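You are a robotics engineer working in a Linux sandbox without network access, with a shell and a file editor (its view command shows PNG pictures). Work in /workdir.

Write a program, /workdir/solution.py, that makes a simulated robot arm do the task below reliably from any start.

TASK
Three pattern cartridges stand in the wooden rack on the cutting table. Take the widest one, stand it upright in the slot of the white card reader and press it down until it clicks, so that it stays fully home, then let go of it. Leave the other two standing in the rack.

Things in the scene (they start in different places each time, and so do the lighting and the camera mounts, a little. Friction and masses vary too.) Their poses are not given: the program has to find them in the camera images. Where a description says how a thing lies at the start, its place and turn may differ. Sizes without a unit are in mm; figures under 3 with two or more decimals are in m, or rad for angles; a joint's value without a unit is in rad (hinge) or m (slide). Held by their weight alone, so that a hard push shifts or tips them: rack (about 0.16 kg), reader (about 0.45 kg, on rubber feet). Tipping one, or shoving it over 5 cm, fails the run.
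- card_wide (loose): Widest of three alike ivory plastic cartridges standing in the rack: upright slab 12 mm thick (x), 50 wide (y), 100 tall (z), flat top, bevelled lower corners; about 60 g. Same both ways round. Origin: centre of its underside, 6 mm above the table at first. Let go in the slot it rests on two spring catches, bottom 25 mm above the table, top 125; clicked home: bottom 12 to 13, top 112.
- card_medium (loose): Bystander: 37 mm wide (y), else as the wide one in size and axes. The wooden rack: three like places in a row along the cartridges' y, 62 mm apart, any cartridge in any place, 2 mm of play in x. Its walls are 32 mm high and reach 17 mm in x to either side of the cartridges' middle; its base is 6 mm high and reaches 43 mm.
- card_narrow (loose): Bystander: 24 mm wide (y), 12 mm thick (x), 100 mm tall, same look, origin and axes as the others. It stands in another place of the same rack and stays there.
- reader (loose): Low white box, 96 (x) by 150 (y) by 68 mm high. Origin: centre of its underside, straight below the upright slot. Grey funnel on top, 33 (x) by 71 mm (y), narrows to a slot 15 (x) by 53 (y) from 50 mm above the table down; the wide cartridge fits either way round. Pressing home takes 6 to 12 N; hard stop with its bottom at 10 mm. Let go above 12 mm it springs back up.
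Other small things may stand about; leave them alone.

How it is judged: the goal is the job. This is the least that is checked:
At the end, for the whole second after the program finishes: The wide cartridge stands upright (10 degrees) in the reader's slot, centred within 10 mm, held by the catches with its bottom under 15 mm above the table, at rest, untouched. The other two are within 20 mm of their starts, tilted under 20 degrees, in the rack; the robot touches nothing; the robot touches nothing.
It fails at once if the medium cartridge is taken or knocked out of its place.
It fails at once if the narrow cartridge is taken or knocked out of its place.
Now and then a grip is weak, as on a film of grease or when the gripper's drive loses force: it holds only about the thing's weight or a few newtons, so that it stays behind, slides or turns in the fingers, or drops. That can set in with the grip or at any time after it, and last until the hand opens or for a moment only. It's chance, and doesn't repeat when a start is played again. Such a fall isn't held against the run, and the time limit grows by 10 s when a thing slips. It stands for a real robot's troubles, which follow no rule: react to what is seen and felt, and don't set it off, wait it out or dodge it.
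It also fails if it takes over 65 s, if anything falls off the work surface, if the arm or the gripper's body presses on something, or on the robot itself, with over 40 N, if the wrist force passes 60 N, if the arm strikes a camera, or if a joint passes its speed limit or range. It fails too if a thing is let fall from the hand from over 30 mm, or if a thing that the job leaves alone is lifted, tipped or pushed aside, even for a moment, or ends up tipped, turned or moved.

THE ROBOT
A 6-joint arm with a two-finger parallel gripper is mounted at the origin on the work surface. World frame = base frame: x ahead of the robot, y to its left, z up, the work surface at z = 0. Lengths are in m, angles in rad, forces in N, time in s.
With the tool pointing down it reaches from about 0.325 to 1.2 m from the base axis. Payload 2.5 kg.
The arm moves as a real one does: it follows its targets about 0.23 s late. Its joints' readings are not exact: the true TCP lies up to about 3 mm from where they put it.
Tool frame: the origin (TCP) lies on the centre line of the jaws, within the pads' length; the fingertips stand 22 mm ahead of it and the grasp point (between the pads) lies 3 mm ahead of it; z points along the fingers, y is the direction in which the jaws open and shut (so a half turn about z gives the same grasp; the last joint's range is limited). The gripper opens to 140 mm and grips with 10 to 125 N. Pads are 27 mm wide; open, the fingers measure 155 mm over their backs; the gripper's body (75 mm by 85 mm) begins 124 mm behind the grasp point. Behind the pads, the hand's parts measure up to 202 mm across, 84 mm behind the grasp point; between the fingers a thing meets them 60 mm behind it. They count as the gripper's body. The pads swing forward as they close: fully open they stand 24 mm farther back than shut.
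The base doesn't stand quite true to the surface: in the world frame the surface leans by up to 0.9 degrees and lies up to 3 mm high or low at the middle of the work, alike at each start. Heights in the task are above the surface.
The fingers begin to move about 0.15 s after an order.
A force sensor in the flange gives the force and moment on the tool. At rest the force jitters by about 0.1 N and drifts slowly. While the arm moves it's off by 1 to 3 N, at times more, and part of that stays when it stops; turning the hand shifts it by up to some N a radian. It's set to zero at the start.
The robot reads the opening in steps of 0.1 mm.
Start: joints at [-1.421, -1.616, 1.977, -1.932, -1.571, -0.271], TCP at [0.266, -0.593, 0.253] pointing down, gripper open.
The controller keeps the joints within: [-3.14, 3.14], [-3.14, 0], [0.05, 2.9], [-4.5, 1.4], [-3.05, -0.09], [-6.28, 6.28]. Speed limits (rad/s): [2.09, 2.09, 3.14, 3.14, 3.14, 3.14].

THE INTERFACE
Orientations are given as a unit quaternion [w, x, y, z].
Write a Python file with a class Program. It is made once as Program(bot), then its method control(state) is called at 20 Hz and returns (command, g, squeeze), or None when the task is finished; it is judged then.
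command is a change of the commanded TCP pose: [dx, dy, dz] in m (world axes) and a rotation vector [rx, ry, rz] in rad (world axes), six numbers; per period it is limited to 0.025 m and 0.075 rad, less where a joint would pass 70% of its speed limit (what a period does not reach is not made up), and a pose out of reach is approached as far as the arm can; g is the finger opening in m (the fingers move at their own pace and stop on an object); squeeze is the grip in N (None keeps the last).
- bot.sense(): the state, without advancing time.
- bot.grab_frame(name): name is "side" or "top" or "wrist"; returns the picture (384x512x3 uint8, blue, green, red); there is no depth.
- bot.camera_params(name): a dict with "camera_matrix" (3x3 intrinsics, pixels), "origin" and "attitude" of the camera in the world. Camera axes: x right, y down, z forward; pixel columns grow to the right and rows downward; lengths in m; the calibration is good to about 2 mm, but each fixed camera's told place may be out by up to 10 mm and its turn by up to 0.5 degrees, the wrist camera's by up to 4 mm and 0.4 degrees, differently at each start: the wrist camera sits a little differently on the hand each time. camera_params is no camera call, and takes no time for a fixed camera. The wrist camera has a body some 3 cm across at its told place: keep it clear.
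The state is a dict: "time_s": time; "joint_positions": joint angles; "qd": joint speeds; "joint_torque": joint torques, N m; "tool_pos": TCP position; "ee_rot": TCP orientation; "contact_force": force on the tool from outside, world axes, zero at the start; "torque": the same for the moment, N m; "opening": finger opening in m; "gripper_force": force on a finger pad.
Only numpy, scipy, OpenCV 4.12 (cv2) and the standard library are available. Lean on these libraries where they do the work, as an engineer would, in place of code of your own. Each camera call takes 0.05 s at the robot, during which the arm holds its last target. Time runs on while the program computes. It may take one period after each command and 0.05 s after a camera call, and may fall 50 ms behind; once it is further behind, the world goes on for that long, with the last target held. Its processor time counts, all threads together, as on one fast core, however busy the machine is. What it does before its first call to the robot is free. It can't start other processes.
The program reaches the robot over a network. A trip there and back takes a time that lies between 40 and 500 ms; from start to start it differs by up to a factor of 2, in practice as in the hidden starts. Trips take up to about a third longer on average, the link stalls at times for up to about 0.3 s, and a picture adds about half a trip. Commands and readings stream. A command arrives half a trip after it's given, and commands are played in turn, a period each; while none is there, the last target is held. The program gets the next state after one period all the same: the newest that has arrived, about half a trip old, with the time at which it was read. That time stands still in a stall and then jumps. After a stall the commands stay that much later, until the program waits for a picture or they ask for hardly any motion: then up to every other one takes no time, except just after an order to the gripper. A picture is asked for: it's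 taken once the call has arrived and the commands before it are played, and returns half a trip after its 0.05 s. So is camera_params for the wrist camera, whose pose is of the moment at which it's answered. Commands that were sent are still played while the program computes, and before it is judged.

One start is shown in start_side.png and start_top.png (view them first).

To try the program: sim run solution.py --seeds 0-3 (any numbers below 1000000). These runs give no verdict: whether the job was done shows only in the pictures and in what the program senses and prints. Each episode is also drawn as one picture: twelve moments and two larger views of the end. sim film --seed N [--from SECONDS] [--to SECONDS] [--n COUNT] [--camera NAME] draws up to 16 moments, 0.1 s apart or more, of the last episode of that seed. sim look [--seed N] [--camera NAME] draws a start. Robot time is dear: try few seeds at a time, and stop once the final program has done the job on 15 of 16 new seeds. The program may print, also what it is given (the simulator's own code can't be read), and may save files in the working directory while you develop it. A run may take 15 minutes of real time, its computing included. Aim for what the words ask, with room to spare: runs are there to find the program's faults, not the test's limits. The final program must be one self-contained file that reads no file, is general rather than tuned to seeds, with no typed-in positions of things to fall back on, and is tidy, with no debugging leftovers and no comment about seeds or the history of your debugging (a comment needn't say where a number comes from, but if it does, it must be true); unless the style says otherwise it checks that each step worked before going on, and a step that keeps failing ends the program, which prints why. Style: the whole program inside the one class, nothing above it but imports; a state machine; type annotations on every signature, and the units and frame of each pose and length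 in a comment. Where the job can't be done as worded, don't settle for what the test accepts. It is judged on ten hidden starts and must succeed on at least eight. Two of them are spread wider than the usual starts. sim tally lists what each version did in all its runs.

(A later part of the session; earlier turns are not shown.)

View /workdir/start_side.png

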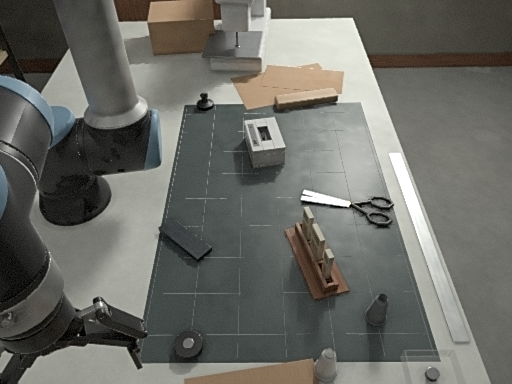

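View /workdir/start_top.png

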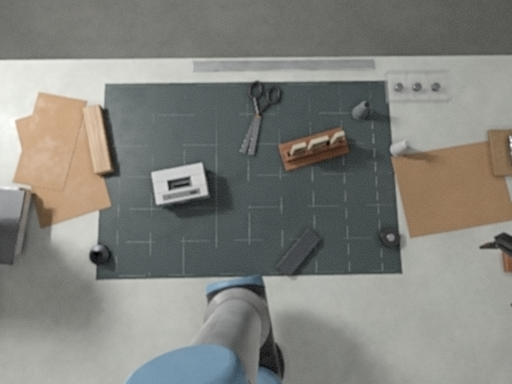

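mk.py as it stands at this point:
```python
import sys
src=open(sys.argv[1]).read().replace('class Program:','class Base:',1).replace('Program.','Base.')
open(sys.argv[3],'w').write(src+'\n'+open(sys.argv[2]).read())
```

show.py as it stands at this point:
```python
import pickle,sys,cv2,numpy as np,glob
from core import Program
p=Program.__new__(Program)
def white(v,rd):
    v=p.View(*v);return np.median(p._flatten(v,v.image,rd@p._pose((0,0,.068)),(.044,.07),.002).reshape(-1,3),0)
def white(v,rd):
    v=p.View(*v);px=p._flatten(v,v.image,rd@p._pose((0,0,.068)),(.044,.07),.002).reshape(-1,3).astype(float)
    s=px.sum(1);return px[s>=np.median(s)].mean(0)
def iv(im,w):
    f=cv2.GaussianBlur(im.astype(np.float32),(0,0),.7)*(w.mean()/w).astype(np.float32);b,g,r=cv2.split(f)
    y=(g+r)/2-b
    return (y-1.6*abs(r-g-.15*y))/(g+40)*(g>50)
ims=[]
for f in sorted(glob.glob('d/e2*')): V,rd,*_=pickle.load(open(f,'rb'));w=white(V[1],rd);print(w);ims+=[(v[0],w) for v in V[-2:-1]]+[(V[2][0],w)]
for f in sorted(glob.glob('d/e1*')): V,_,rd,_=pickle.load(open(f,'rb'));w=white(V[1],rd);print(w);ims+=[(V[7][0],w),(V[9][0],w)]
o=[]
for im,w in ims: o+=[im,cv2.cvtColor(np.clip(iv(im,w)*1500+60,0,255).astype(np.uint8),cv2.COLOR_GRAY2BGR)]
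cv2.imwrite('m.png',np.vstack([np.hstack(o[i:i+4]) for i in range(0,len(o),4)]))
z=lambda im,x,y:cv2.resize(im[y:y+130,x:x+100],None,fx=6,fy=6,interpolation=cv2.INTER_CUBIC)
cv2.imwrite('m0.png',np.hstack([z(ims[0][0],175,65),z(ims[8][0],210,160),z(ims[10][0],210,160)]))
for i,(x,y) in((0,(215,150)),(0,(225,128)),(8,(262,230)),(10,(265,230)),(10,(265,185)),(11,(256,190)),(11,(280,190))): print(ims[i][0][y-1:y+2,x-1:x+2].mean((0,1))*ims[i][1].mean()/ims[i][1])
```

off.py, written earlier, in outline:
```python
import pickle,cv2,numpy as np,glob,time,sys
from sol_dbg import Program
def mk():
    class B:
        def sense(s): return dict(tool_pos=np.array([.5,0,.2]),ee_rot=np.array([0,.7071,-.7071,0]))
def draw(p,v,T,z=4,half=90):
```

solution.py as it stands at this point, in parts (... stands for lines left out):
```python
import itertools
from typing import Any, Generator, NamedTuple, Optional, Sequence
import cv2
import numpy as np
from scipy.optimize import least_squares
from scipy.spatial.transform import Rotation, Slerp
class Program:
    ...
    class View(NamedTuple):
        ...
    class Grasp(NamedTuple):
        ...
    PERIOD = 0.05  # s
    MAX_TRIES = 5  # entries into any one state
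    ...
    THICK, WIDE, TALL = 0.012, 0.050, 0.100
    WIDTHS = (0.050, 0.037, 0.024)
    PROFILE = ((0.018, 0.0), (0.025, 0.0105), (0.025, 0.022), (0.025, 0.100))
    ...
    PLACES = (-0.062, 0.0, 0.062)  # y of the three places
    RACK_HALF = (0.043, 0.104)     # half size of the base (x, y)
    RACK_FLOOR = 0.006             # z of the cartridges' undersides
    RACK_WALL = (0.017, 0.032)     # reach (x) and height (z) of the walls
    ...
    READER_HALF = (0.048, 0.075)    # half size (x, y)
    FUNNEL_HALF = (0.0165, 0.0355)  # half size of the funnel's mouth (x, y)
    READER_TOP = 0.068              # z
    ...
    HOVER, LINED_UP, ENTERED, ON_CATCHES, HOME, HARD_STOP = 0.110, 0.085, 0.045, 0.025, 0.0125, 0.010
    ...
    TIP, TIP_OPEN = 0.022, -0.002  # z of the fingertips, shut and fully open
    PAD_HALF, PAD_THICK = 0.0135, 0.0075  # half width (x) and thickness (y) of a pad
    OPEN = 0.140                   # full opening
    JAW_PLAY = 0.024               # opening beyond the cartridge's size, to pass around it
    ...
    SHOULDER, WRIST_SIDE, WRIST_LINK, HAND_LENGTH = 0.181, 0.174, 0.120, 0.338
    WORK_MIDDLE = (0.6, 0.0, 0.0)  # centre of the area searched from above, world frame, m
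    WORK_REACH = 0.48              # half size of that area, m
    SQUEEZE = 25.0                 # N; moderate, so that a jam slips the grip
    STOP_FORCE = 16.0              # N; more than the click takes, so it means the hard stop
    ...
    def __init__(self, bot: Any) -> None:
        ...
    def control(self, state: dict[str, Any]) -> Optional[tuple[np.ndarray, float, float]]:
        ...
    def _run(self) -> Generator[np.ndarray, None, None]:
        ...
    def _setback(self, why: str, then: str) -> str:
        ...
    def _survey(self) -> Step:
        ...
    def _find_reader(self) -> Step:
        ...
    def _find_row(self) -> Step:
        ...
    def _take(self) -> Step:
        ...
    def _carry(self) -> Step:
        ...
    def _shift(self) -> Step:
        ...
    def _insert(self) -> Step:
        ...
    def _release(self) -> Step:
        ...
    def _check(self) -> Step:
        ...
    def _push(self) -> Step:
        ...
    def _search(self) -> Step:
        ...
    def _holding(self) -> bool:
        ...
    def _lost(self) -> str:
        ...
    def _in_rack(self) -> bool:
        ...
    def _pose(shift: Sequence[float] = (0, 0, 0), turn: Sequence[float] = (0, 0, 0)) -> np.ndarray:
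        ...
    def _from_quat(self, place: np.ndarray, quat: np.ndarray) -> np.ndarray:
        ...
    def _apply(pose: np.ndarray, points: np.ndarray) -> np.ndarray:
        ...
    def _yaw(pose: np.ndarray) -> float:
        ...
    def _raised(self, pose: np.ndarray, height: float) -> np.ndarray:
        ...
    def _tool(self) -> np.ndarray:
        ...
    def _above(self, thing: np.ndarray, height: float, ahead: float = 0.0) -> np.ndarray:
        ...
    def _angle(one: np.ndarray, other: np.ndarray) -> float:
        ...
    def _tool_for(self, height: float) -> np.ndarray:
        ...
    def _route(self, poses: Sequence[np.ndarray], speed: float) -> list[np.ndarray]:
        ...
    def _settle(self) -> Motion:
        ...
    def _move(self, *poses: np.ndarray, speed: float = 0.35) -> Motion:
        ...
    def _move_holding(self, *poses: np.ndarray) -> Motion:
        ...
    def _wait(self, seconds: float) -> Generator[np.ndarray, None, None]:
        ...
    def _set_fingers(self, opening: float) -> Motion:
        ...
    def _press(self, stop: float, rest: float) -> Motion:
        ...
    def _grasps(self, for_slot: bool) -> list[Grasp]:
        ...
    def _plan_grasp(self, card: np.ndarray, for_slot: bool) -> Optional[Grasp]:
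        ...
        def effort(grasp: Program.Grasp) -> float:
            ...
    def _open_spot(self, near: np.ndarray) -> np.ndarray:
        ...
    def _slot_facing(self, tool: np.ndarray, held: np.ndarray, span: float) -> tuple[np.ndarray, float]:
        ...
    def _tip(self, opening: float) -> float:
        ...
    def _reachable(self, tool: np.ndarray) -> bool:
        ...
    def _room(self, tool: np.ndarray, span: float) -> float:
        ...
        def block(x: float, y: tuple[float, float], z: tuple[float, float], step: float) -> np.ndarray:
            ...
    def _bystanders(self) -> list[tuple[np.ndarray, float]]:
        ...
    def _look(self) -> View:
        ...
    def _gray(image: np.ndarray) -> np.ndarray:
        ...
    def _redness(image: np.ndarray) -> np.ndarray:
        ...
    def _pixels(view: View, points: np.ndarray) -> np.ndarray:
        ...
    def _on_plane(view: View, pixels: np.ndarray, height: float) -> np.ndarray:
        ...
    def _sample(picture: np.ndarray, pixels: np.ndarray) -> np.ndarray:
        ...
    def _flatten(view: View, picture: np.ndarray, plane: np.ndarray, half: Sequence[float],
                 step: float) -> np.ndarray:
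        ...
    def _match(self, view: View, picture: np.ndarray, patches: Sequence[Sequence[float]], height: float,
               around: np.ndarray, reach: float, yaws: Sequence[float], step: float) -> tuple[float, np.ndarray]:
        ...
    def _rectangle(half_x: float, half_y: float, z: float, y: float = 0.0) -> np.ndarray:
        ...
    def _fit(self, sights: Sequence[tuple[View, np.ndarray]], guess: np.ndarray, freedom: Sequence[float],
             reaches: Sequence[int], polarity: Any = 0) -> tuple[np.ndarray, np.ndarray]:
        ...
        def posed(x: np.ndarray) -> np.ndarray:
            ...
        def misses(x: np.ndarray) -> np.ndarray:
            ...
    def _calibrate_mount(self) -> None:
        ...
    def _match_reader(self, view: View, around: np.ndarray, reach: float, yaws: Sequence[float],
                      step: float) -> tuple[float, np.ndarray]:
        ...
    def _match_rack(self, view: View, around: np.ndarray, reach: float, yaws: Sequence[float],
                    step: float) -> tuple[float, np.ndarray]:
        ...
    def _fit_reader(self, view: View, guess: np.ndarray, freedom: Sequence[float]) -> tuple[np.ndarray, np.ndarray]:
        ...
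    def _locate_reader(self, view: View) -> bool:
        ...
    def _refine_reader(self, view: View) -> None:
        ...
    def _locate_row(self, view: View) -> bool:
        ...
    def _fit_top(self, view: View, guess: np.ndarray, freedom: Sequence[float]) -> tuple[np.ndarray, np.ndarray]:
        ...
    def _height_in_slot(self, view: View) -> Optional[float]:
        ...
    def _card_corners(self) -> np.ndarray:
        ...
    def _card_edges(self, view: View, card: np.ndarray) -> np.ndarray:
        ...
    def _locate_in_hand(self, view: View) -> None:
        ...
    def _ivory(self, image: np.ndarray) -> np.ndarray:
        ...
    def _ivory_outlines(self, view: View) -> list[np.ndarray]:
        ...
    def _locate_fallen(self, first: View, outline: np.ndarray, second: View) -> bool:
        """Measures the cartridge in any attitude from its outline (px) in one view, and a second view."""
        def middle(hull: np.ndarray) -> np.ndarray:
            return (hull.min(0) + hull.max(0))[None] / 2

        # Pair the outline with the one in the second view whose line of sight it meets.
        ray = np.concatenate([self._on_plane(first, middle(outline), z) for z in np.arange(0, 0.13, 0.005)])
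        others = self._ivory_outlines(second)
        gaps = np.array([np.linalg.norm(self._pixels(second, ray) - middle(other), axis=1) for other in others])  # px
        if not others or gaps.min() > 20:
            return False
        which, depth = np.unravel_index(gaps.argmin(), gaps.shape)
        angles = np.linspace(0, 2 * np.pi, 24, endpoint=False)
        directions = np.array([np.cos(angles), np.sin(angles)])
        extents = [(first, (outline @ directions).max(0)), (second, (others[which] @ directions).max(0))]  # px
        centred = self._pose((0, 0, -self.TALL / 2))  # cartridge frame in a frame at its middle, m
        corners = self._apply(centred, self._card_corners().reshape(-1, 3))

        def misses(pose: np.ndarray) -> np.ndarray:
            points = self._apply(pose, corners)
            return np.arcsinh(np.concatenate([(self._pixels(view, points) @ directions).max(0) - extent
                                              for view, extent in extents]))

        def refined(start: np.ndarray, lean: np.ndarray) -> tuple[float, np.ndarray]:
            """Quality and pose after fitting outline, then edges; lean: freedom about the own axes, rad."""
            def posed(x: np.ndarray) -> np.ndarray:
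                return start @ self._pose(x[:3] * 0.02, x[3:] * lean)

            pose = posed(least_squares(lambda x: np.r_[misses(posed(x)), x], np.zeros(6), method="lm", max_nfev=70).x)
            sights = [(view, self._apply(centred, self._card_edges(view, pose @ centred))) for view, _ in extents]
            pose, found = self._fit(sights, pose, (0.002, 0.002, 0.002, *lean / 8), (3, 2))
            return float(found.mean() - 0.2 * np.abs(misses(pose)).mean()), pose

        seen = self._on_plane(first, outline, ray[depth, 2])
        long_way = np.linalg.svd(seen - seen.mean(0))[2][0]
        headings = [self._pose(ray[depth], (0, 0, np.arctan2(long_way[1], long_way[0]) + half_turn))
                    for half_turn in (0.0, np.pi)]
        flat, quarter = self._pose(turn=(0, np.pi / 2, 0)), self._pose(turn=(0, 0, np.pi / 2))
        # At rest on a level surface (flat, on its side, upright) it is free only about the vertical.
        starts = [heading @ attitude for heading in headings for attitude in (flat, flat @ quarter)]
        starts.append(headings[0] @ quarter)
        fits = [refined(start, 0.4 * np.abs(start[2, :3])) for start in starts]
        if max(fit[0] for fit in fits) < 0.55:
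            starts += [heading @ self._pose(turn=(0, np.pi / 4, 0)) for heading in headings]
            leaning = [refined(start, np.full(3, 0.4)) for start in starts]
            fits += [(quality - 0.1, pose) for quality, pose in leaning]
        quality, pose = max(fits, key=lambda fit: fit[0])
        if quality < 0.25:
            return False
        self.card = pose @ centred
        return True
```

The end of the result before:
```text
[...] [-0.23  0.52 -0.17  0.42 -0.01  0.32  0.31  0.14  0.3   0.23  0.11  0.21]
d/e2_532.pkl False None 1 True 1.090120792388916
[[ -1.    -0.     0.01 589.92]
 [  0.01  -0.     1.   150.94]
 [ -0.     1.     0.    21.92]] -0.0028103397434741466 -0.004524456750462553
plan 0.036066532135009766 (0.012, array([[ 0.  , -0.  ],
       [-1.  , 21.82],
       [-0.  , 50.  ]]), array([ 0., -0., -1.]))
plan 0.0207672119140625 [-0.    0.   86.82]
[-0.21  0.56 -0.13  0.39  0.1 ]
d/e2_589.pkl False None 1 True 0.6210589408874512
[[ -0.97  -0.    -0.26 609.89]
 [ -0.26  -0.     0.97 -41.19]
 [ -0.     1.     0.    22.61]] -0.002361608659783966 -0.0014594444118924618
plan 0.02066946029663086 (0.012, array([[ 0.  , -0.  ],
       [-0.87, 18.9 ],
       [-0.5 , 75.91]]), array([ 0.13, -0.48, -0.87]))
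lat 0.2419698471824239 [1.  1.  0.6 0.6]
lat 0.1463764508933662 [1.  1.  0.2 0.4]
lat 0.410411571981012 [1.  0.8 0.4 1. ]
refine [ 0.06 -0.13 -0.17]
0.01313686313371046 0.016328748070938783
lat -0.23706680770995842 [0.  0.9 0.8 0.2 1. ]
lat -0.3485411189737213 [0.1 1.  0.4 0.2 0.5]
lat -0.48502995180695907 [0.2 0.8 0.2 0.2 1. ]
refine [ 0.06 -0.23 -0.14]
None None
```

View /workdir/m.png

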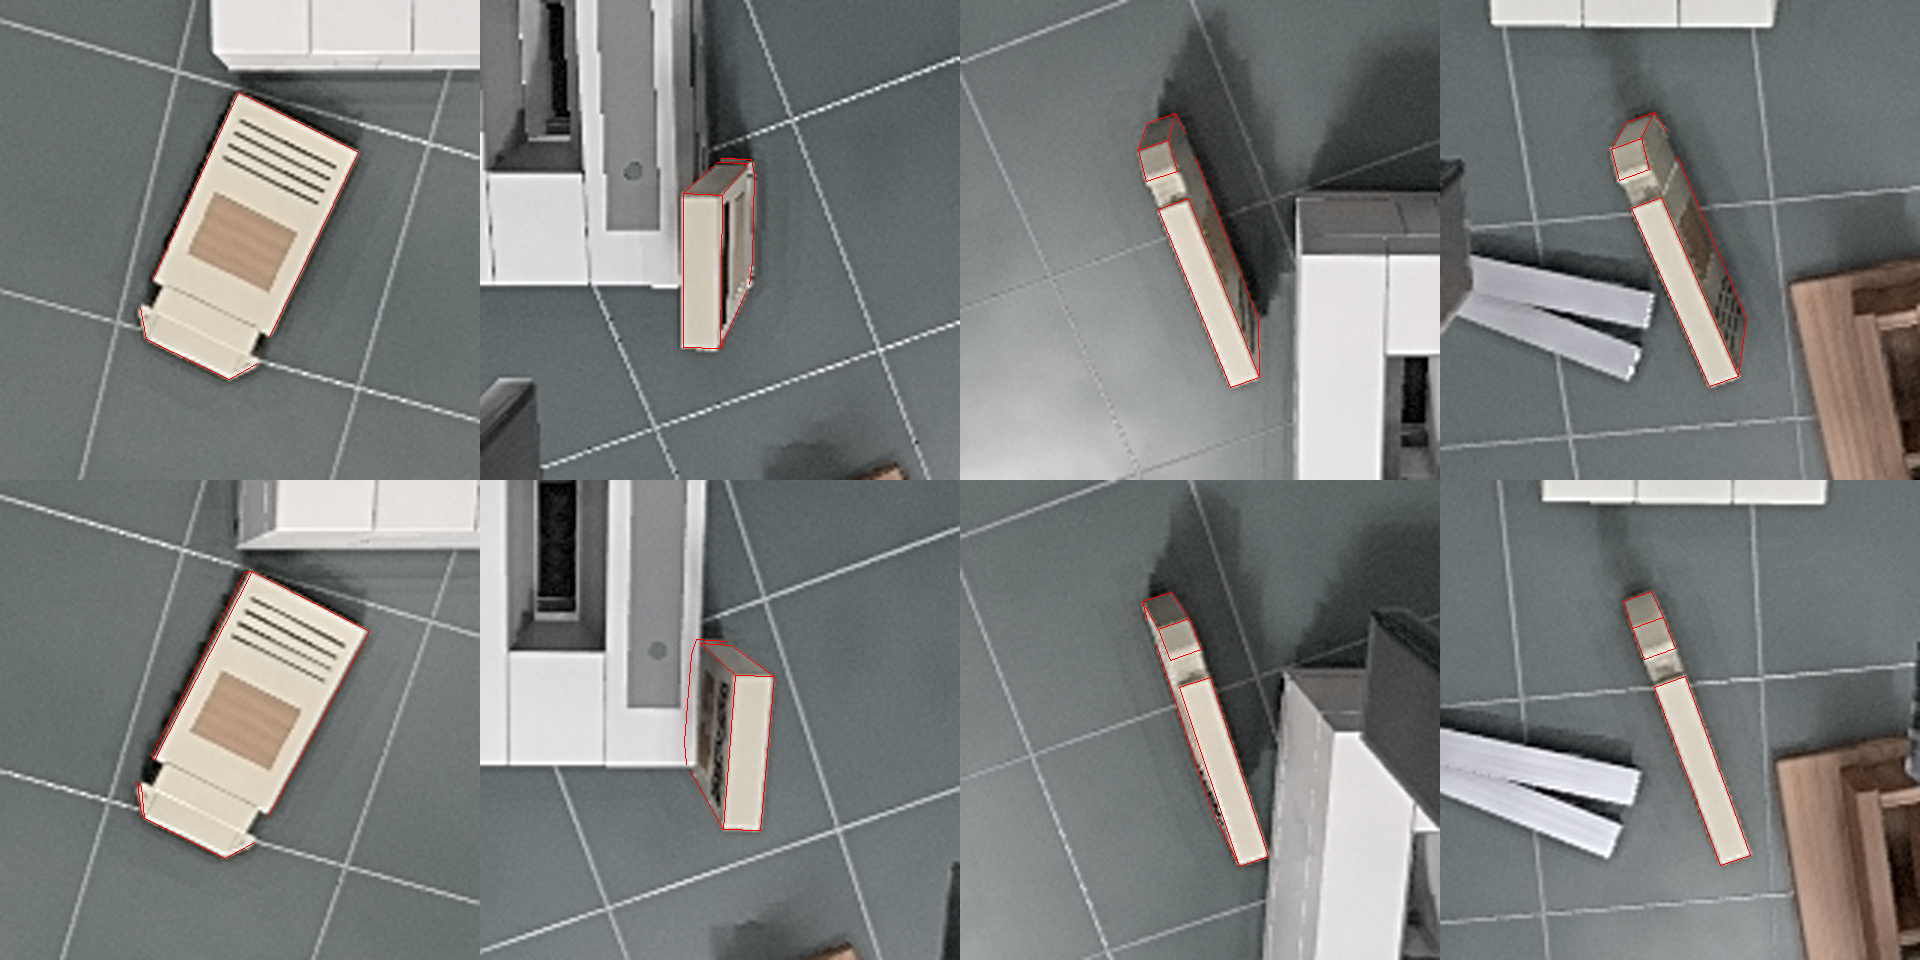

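```bash
cd /workdir; sed -i 's/for fit in fits) < 0.55/for fit in fits) < 0.42/' solution.py
cat > dev.py <<'E'
import pickle
np.set_printoptions(precision=1,suppress=True,linewidth=160)
class Dev(Base):
    def __init__(s,bot):
        s.views=[];s.log=[];s.tag='';super().__init__(bot);s.weak=False
        for n in '_survey _find_reader _find_row _take _carry _insert _release _check _push _search _shift'.split():
            def w(f=getattr(s,n),n=n):
                s.tag=n;s.trace.append('%s@%.1f'%(n[1:],s.state['time_s']));return (yield from f())
            setattr(s,n,w)
        s.trace=[]
    def _look(s):
        v=super()._look(); s.views.append((s.tag,tuple(v),s.reader.copy(),s.card.copy(),s._tool())); return v
    def _height_in_slot(s,v):
        h=super()._height_in_slot(v);print(' height',h and round(h*1e3,1));return h
    def _locate_in_hand(s,v):
        h=s.held.copy();super()._locate_in_hand(v)
        if not np.allclose(h,s.held):print(' in hand',(np.linalg.inv(h)@s.held)[:3,3]*1e3,np.degrees(s._angle(h,s.held)))
    def _refine_reader(s,v):
        h=s.reader.copy();super()._refine_reader(v);print(' refine',(np.linalg.inv(h)@s.reader)[:3,3]*1e3)
    def _locate_fallen(s,*a):
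        r=super()._locate_fallen(*a);print(' fallen',r,s.card[:3,3]*1e3,'up in card frame',s.card[2,:3]);return r
    def _press(s,stop,rest):
        n=len(s.log);f=s.state['contact_force'];r=yield from super()._press(stop,rest)
        print(' press',r,'stop err %.1f'%((min(l[1]['tool_pos'][2] for l in s.log[n:])-stop)*1e3),'peak',np.abs([l[1]['contact_force']-f for l in s.log[n:]]).max(0));return r
    def _plan_grasp(s,c,for_slot):
        g=super()._plan_grasp(c,for_slot)
        if g and g.tool[2,2]>-.99:print(' grasp',for_slot,g.span,np.degrees(np.arccos(-g.tool[2,2])),g.tool[:3,3]*1e3)
        return g
    def control(s,st):
        r=super().control(st); s.log.append((s.tag,dict(st),s.target[:3,3].copy()))
        if s.tag in('_carry','_insert','_shift') and s._holding() and (st['gripper_force']<15)!=s.weak:
            s.weak=not s.weak;print(' WEAK',s.weak,'%.1f'%st['time_s'],s.tag,'%.1f'%st['gripper_force'])
        if r is None:
            print(' '.join(s.trace));nm='d/r_%d.pkl'%(abs(s.views[1][2][1,3])*1e4) ;print(nm)
            pickle.dump(dict(views=s.views,log=s.log,ov=tuple(s.overview),rack=s.rack,order=s.order,mount=s.mount,bal=s.balance,reader=s.reader),open(nm,'wb'))
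        return r
class Program(Dev): pass
E
python3 mk.py solution.py dev.py run1.py; sim run run1.py --seeds 0,1,3,9
```

```text
seed 0: ran (26.72 s, 0.67 s of it while the program computed)
  peaks (forces smoothed over 0.04 s; joint_speed as a share of its limit): {'wrist_N': 26.77, 'joint_speed': 0.34}
  printed:
     refine [ 0.2 -0.  -0. ]
     press True stop err -0.1 peak [ 4.5  2.8 21.8]
     height 11.4
    Done: the wide cartridge is home in the reader.
    survey@0.0 find_reader@1.3 find_row@4.7 take@7.4 carry@11.2 insert@13.7 release@21.7 check@23.0
    d/r_613.pkl
seed 1: ran (33.38 s, 0.88 s of it while the program computed)
  peaks (forces smoothed over 0.04 s; joint_speed as a share of its limit): {'wrist_N': 21.14, 'joint_speed': 0.5}
  printed:
     refine [ 0.   0.1 -0.1]
     press True stop err 3.9 peak [ 4.5  1.7 20.2]
     height None
    23.1 s: the cartridge is not in the slot; next: SEARCH
     height None
     height None
     height None
     height None
    31.5 s: the wide cartridge is nowhere to be seen; next: FAILED
    Giving up (FAILED): the wide cartridge is nowhere to be seen.
    survey@0.0 find_reader@1.1 find_row@5.0 take@7.2 carry@10.8 insert@13.1 release@20.2 check@21.4 search@23.1
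    d/r_1254.pkl
seed 3: ran (24.89 s, 0.61 s of it while the program computed)
  peaks (forces smoothed over 0.04 s; joint_speed as a share of its limit): {'wrist_N': 24.12, 'joint_speed': 0.37}
  printed:
     refine [-0.   0.1 -0. ]
     press True stop err -0.0 peak [ 7.2  0.9 23.9]
     height 12.2
    Done: the wide cartridge is home in the reader.
    survey@0.0 find_reader@1.1 find_row@4.7 take@6.9 carry@10.3 insert@12.9 release@20.3 check@21.4
    d/r_1058.pkl
seed 9: ran (27.52 s, 0.67 s of it while the program computed)
  peaks (forces smoothed over 0.04 s; joint_speed as a share of its limit): {'wrist_N': 19.79, 'joint_speed': 0.34}
  printed:
     refine [ 0.  -0.1 -0.1]
     press True stop err -0.9 peak [ 3.   2.9 19. ]
     height 11.6
    Done: the wide cartridge is home in the reader.
    survey@0.0 find_reader@1.2 find_row@5.3 take@7.9 carry@11.5 insert@14.7 release@22.7 check@23.9
    d/r_2046.pkl
seed 0 drawn, picture: /workdir/pics/film_13_0.png
seed 1 drawn, picture: /workdir/pics/film_13_1.png
seed 3 drawn, picture: /workdir/pics/film_13_3.png
seed 9 drawn, picture: /workdir/pics/film_13_9.png
4 run
```

```bash
cd /workdir; cat > show.py <<'E'
import pickle,sys,cv2,numpy as np
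np.set_printoptions(precision=1,suppress=True,linewidth=160)
D=pickle.load(open(sys.argv[1],'rb'));ims=[v[1][0] for v in D['views'][3:]][:8]
while len(ims)%4: ims.append(ims[0]*0)
cv2.imwrite('m.png',np.vstack([np.hstack(ims[i:i+4]) for i in range(0,len(ims),4)]))
for i,(tag,st,tg) in enumerate(D['log']):
    if tag in sys.argv[2:] and i%3==0: print(tag,'%.2f'%st['time_s'],'z %.1f tgt %.1f'%((st['tool_pos'][2]-D['reader'][2,3])*1e3,(tg[2]-D['reader'][2,3])*1e3),st['contact_force'],'%.1f %.1f'%(st['opening']*1e3,st['gripper_force']))
E
python3 show.py d/r_1254.pkl _insert _release
```

View /workdir/m.png

```text
_insert 13.64 z 197.6 tgt 194.2 [-2.7 -1.4 -0.5] 10.9 32.8
_insert 13.79 z 197.6 tgt 185.7 [-2.6 -1.2 -0.6] 10.9 32.8
_insert 13.94 z 197.4 tgt 173.7 [-2.7 -1.4 -0.5] 10.9 32.8
_insert 14.09 z 195.2 tgt 161.7 [-2.7 -1.1  0.4] 10.9 32.8
_insert 14.24 z 189.0 tgt 149.7 [-2.6 -0.8  0.7] 10.9 32.8
_insert 14.39 z 179.1 tgt 139.1 [-2.7 -1.1  0.2] 10.9 32.8
_insert 14.54 z 167.8 tgt 133.4 [-2.5 -0.5 -0. ] 10.9 32.8
_insert 14.69 z 156.0 tgt 132.5 [-2.4 -1.3 -0.4] 10.9 32.8
_insert 14.84 z 145.1 tgt 132.5 [-2.4 -0.7  0. ] 10.9 32.8
_insert 14.99 z 137.5 tgt 132.5 [-2.5 -1.  -0.2] 10.9 32.8
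_insert 15.14 z 134.1 tgt 132.5 [-2.6 -1.4 -0.1] 10.9 32.8
_insert 15.28 z 133.0 tgt 131.4 [-2.7 -1.2 -0.6] 10.9 32.8
_insert 15.44 z 132.6 tgt 129.8 [-2.4 -1.2  0.1] 10.9 32.8
_insert 15.59 z 132.5 tgt 128.1 [-2.6 -1.2 -0.3] 10.9 32.8
_insert 15.74 z 131.8 tgt 126.5 [-2.7 -0.8 -0.4] 10.9 32.8
_insert 15.89 z 130.5 tgt 124.8 [-2.9 -1.  -0.6] 10.9 32.8
_insert 16.04 z 128.9 tgt 123.2 [-3.  -1.1 -0.5] 10.9 32.8
_insert 16.19 z 127.3 tgt 121.5 [-2.7 -1.2 -0.1] 10.9 32.8
_insert 16.34 z 125.7 tgt 119.9 [-2.7 -1.1 -0.1] 10.9 32.8
_insert 16.49 z 124.0 tgt 118.2 [-3.  -1.   0.1] 10.9 32.8
_insert 16.64 z 122.4 tgt 116.6 [-2.3 -1.  -0. ] 10.9 32.8
_insert 16.79 z 120.7 tgt 114.9 [-2.8 -0.9 -0. ] 10.9 32.8
_insert 16.93 z 119.3 tgt 113.3 [-2.6 -1.  -0.2] 10.9 32.8
_insert 17.09 z 117.4 tgt 111.6 [-2.8 -1.2 -0.2] 10.9 32.8
_insert 17.24 z 115.9 tgt 110.0 [-2.6 -2.   1.1] 10.9 32.9
_insert 17.39 z 114.4 tgt 108.3 [-2.6 -2.1  3.3] 10.9 33.2
_insert 17.54 z 112.9 tgt 106.7 [-2.9 -1.6  5.6] 10.9 33.4
_insert 17.69 z 111.4 tgt 105.0 [-2.3 -1.4  4.9] 10.9 33.4
_insert 17.83 z 109.5 tgt 103.4 [-2.6 -1.2  4.3] 10.9 33.3
_insert 17.99 z 107.9 tgt 103.3 [-3.  -1.4  4.5] 10.9 33.3
_insert 18.14 z 106.2 tgt 103.1 [-3.  -1.8  4.9] 10.9 33.4
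_insert 18.29 z 104.8 tgt 103.0 [-3.1 -1.8  5.3] 10.9 33.4
_insert 18.43 z 103.9 tgt 102.5 [-3.  -2.3  4.3] 10.9 33.3
_insert 18.59 z 103.6 tgt 102.2 [-3.1 -2.   4.5] 10.9 33.3
_insert 18.74 z 103.4 tgt 102.0 [-3.1 -2.   4.7] 10.9 33.3
_insert 18.88 z 103.1 tgt 101.7 [-3.  -2.2  4.7] 10.9 33.3
_insert 19.03 z 102.7 tgt 101.4 [-3.2 -2.6  5. ] 10.9 33.3
_insert 19.18 z 102.5 tgt 101.0 [-3.2 -2.3  5. ] 10.9 33.3
_insert 19.34 z 102.2 tgt 100.9 [-3.1 -2.2  4.7] 10.9 33.4
_insert 19.49 z 101.9 tgt 100.6 [-2.8 -2.3  5.1] 10.9 33.4
_insert 19.64 z 101.6 tgt 100.3 [-3.6 -2.5  7.4] 10.9 33.6
_insert 19.79 z 101.6 tgt 100.1 [-4.8 -2.  11.2] 10.9 34.0
_insert 19.94 z 101.5 tgt 100.0 [-5.8 -1.8 15.3] 10.9 34.4
_insert 20.09 z 101.5 tgt 102.5 [-6.1 -1.6 18.2] 10.9 34.6
_release 20.24 z 101.4 tgt 102.5 [-7.4 -1.8 20.8] 10.9 34.8
_release 20.39 z 101.6 tgt 102.5 [-3.4 -1.9  8.3] 10.9 33.7
_release 20.54 z 102.3 tgt 102.5 [-1.8 -2.   4.5] 10.9 33.3
_release 20.68 z 102.7 tgt 102.5 [-2.2 -1.2  0.6] 14.9 0.0
_release 20.84 z 102.4 tgt 106.8 [-2.6 -1.4  0.5] 36.0 0.0
_release 20.99 z 102.5 tgt 123.9 [-2.4 -1.4  0.1] 36.0 0.0
_release 21.13 z 102.5 tgt 148.5 [-2.6 -1.2  0.2] 36.0 0.0
_release 21.29 z 105.7 tgt 161.9 [-2.2 -0.7 -0.8] 36.0 0.0
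```

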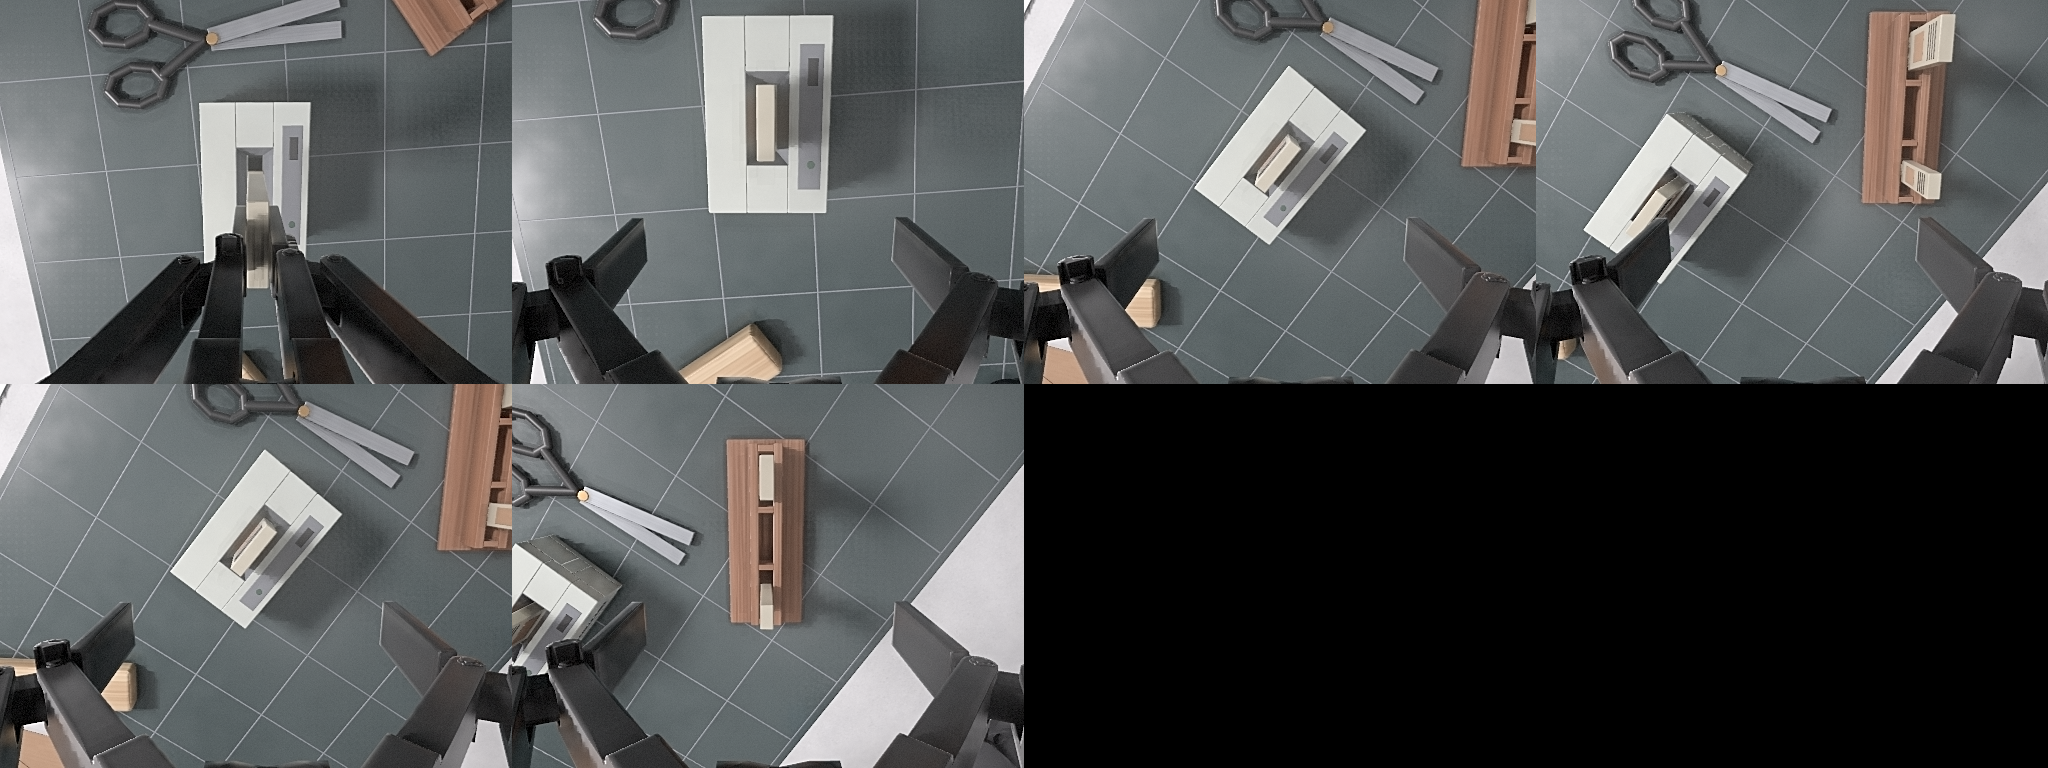

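```bash
cd /workdir; cat > t4.py <<'E'
from off import *
def col(p,v,T,half):
    px=p._flatten(v,v.image,T,half,.001).reshape(-1,3).astype(float);b,g,r=np.median(px,0);y=(g+r)/2-b;return np.array([b,g,r,100*y/(g+40),np.degrees(np.arctan2(r-g,y))])
for f in sorted(glob.glob('d/r_*')):
    D=pickle.load(open(f,'rb'));p=mk();p.mount=D['mount'];p.order=D['order'];print(f,'mount',p.mount[:3,3]*1e3)
    for tag,v,rd,cd,tool in D['views'][1:]:
        v=p.View(v[0],v[1],tool@p.mount);p.reader=D['reader'];p.rack=D['rack']
        if tag in('_find_reader','_check','_search') and p._locate_reader(v):
            print(tag,'reader',p.reader[:3,3]*1e3,col(p,v,p.reader@p._pose((.033,0,.068)),(.008,.05)),col(p,v,p.reader@p._pose((-.033,0,.068)),(.008,.05)))
            if tag=='_check':
                c,q=p._fit_top(v,p._raised(p.reader,.0125),(0.002, 0.001, 0.003, 0, 0, 0.02));print('  card',(c-p.reader)[:3,3]*1e3,q,col(p,v,p._raised(c,.1),(.004,.02)))
        if tag=='_find_row' and p._locate_row(v): print(tag,'rack',p.rack[:3,3]*1e3,col(p,v,p._raised(p.card,.1),(.004,.02)),col(p,v,p.rack@p._pose((.03,0,.006)),(.008,.05)))
E
python3 t4.py
```

```text
d/r_1058.pkl mount [  76.62   -6.71 -198.96]
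_find_reader reader [547.29 109.6   -1.81] [210.   214.   216.     1.97  21.8 ] [158.   153.   155.    -2.07 153.43]
_find_row rack [ 477.76 -184.15   -1.85] [199.   216.   225.     8.4   22.71] [112.   131.   162.    20.18  41.94]
_check reader [547.26 109.69  -2.38] [202.   206.   207.     1.83  12.53] [144.   139.   142.    -1.96 139.4 ]
  card [ 1.49 -0.46 12.22] [1. 1. 1. 1.] [177.   193.   201.     8.58  21.8 ]
d/r_1254.pkl mount [  78.07   -3.23 -199.32]
_find_reader reader [602.04 114.06  -2.82] [218.   223.   222.     1.71 -12.53] [154.   149.   149.    -2.65 180.  ]
_find_row rack [ 442.18 -102.28   -2.61] [182.   197.   207.     8.44  26.57] [108.   127.   167.    23.35  45.73]
_check reader [601.93 114.48  -3.65] [212.   218.   217.     2.13 -10.3 ] [ 99.    97.    97.    -1.46 180.  ]
  card [ 1.92 -0.01 10.74] [1. 1. 1. 1.] [184.   199.   207.     7.95  22.83]
_search reader [601.69 114.64  -2.34] [214.   219.   219.     1.93   0.  ] [109.   108.   108.    -0.68 180.  ]
_search reader [601.55 114.49  -1.82] [224.   229.   229.     1.86   0.  ] [104.   101.   101.    -2.13 180.  ]
_search reader [601.72 114.78  -2.28] [214.   220.   219.     2.12 -10.3 ] [110.   108.   108.    -1.35 180.  ]
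d/r_2046.pkl mount [  76.06   -8.02 -198.93]
_find_reader reader [625.57 202.33  -3.  ] [215.   215.   220.     0.98  63.43] [156.   154.   157.    -0.26  99.46]
_find_row rack [ 593.48 -211.21   -4.61] [193.   211.   221.     9.16  23.5 ] [115.   137.   172.    22.32  41.54]
_check reader [625.71 202.11  -3.32] [214.   215.   220.     1.37  55.01] [140. 139. 141.   0.  90.]
  card [ 1.28 -0.17 11.65] [1. 1. 1. 1.] [161.   175.   184.     8.6   25.94]
d/r_613.pkl mount [  78.92   -7.15 -199.53]
_find_reader reader [519.52 -64.16  -1.63] [217.   217.   220.     0.58  63.43] [ 147.    144.    143.     -1.9  -164.05]
_find_row rack [444.07 241.31  -0.91] [189.   206.   215.     8.74  22.71] [100.   121.   159.    24.84  43.53]
_check reader [519.42 -63.8   -2.23] [216.   216.   219.     0.59  63.43] [ 144.    141.    140.     -1.93 -164.05]
  card [ 1.63 -0.69 11.37] [1. 1. 1. 1.] [186.   202.   211.     8.47  23.7 ]
```

```bash
cd /workdir; python3 show.py d/r_1254.pkl _take _carry | tail -28;python3 show.py d/r_613.pkl _take _carry | tail -24
```

```text
_take 9.01 z 153.8 tgt 123.9 [0.3 1.1 0.4] 36.0 0.0
_take 9.16 z 151.7 tgt 106.7 [0.7 0.9 1.1] 36.0 0.0
_take 9.31 z 144.2 tgt 96.4 [1.  1.3 0.8] 36.0 0.0
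_take 9.46 z 130.5 tgt 93.9 [ 0.8  1.2 -0.1] 36.0 0.0
_take 9.61 z 114.9 tgt 93.9 [0.5 1.2 0.4] 36.0 0.0
_take 9.76 z 102.8 tgt 93.9 [0.8 0.7 0.5] 36.0 0.0
_take 9.90 z 97.0 tgt 93.9 [0.6 0.7 0. ] 36.0 0.0
_take 10.06 z 94.7 tgt 93.9 [0.9 0.8 0.3] 36.0 0.0
_take 10.21 z 94.1 tgt 93.9 [0.9 0.9 0.6] 36.0 0.0
_take 10.36 z 93.9 tgt 93.9 [0.8 0.8 0.4] 36.0 0.0
_take 10.51 z 93.9 tgt 93.9 [1.1 0.8 0.5] 28.1 0.0
_take 10.66 z 94.0 tgt 93.9 [1.  0.9 1.6] 11.2 26.8
_carry 10.81 z 94.0 tgt 100.3 [0.8 0.6 1.5] 11.2 26.8
_carry 10.95 z 94.0 tgt 126.0 [1.1 0.8 1.6] 11.2 26.8
_carry 11.10 z 94.0 tgt 166.4 [ 1.   0.6 -0.3] 11.2 26.6
_carry 11.26 z 98.6 tgt 191.6 [ 1.2  1.  -1.6] 11.2 26.6
_carry 11.41 z 116.4 tgt 197.7 [ 1.3  1.  -3.6] 11.2 26.6
_carry 11.56 z 147.1 tgt 197.7 [-0.  -0.1 -0.7] 11.2 26.6
_carry 11.70 z 173.9 tgt 197.7 [-0.8 -0.3 -0.9] 11.2 26.6
_carry 11.86 z 190.4 tgt 197.7 [-0.5 -0.   0.8] 11.2 26.6
_carry 12.01 z 195.8 tgt 197.7 [ 2.1 -1.9 -0.6] 11.2 26.6
_carry 12.16 z 197.5 tgt 197.7 [ 0.2  0.  -1.3] 11.2 26.6
_carry 12.31 z 198.0 tgt 197.7 [-0.2 -0.8 -1. ] 11.2 26.6
_carry 12.46 z 198.1 tgt 197.7 [-1.3 -0.1  0.1] 11.2 26.6
_carry 12.60 z 198.0 tgt 197.7 [-1.8  0.3  0.1] 11.2 26.6
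_carry 12.76 z 197.8 tgt 197.7 [-2.8 -0.7  0.4] 11.2 26.6
_carry 12.91 z 197.6 tgt 197.7 [-2.1 -1.  -0.7] 11.2 26.6
_carry 13.06 z 197.6 tgt 197.7 [-2.9 -1.5 -0.4] 11.2 26.6
_take 10.14 z 104.6 tgt 94.1 [ 3.1 -0.5 -0.5] 36.0 0.0
_take 10.29 z 97.7 tgt 94.1 [ 3.  -1.6  0.1] 36.0 0.0
_take 10.44 z 95.2 tgt 94.1 [ 2.9 -0.7  0.4] 36.0 0.0
_take 10.59 z 94.5 tgt 94.1 [ 3.2 -0.9  0.5] 36.0 0.0
_take 10.74 z 94.2 tgt 94.1 [ 3.  -1.2  0.5] 36.0 0.0
_take 10.89 z 94.2 tgt 94.1 [ 2.9 -1.1  0.8] 36.0 0.0
_take 11.04 z 94.2 tgt 94.1 [ 2.8 -0.9  0.4] 20.0 0.0
_take 11.19 z 94.2 tgt 94.1 [ 3.  -1.   1.6] 11.2 26.5
_carry 11.33 z 94.2 tgt 107.0 [ 3.  -1.1  1.6] 11.2 26.5
_carry 11.48 z 94.2 tgt 139.1 [ 3.  -1.   1.5] 11.2 26.5
_carry 11.62 z 94.3 tgt 177.0 [ 3.  -1.1  1.3] 11.2 26.5
_carry 11.78 z 97.3 tgt 195.5 [ 3.4 -1.5 -1.8] 11.2 26.3
_carry 11.94 z 113.9 tgt 197.4 [ 3.7 -1.2 -2.6] 11.2 26.3
_carry 12.08 z 141.9 tgt 197.4 [ 2.6 -1.  -1.3] 11.2 26.3
_carry 12.23 z 171.3 tgt 197.4 [ 1.7 -0.6  0.3] 11.2 26.3
_carry 12.39 z 189.2 tgt 197.4 [ 2.1  0.6 -0.8] 11.2 26.3
_carry 12.54 z 195.0 tgt 197.4 [ 3.5  1.5 -0.1] 11.2 26.2
_carry 12.68 z 196.6 tgt 197.4 [ 2.7 -0.3 -1. ] 11.2 26.2
_carry 12.82 z 197.2 tgt 197.4 [ 2.6 -0.3 -0.8] 11.2 26.2
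_carry 12.98 z 197.3 tgt 197.4 [ 2.4 -1.  -0.2] 11.2 26.2
_carry 13.14 z 197.4 tgt 197.4 [ 2.7 -2.  -0.5] 11.2 26.2
_carry 13.29 z 197.4 tgt 197.4 [ 2.3 -1.4 -1.4] 11.2 26.3
_carry 13.43 z 197.4 tgt 197.4 [ 1.4 -0.6 -0.2] 11.2 26.3
_carry 13.59 z 197.4 tgt 197.4 [ 2.1 -0.5 -1.1] 11.2 26.3
```

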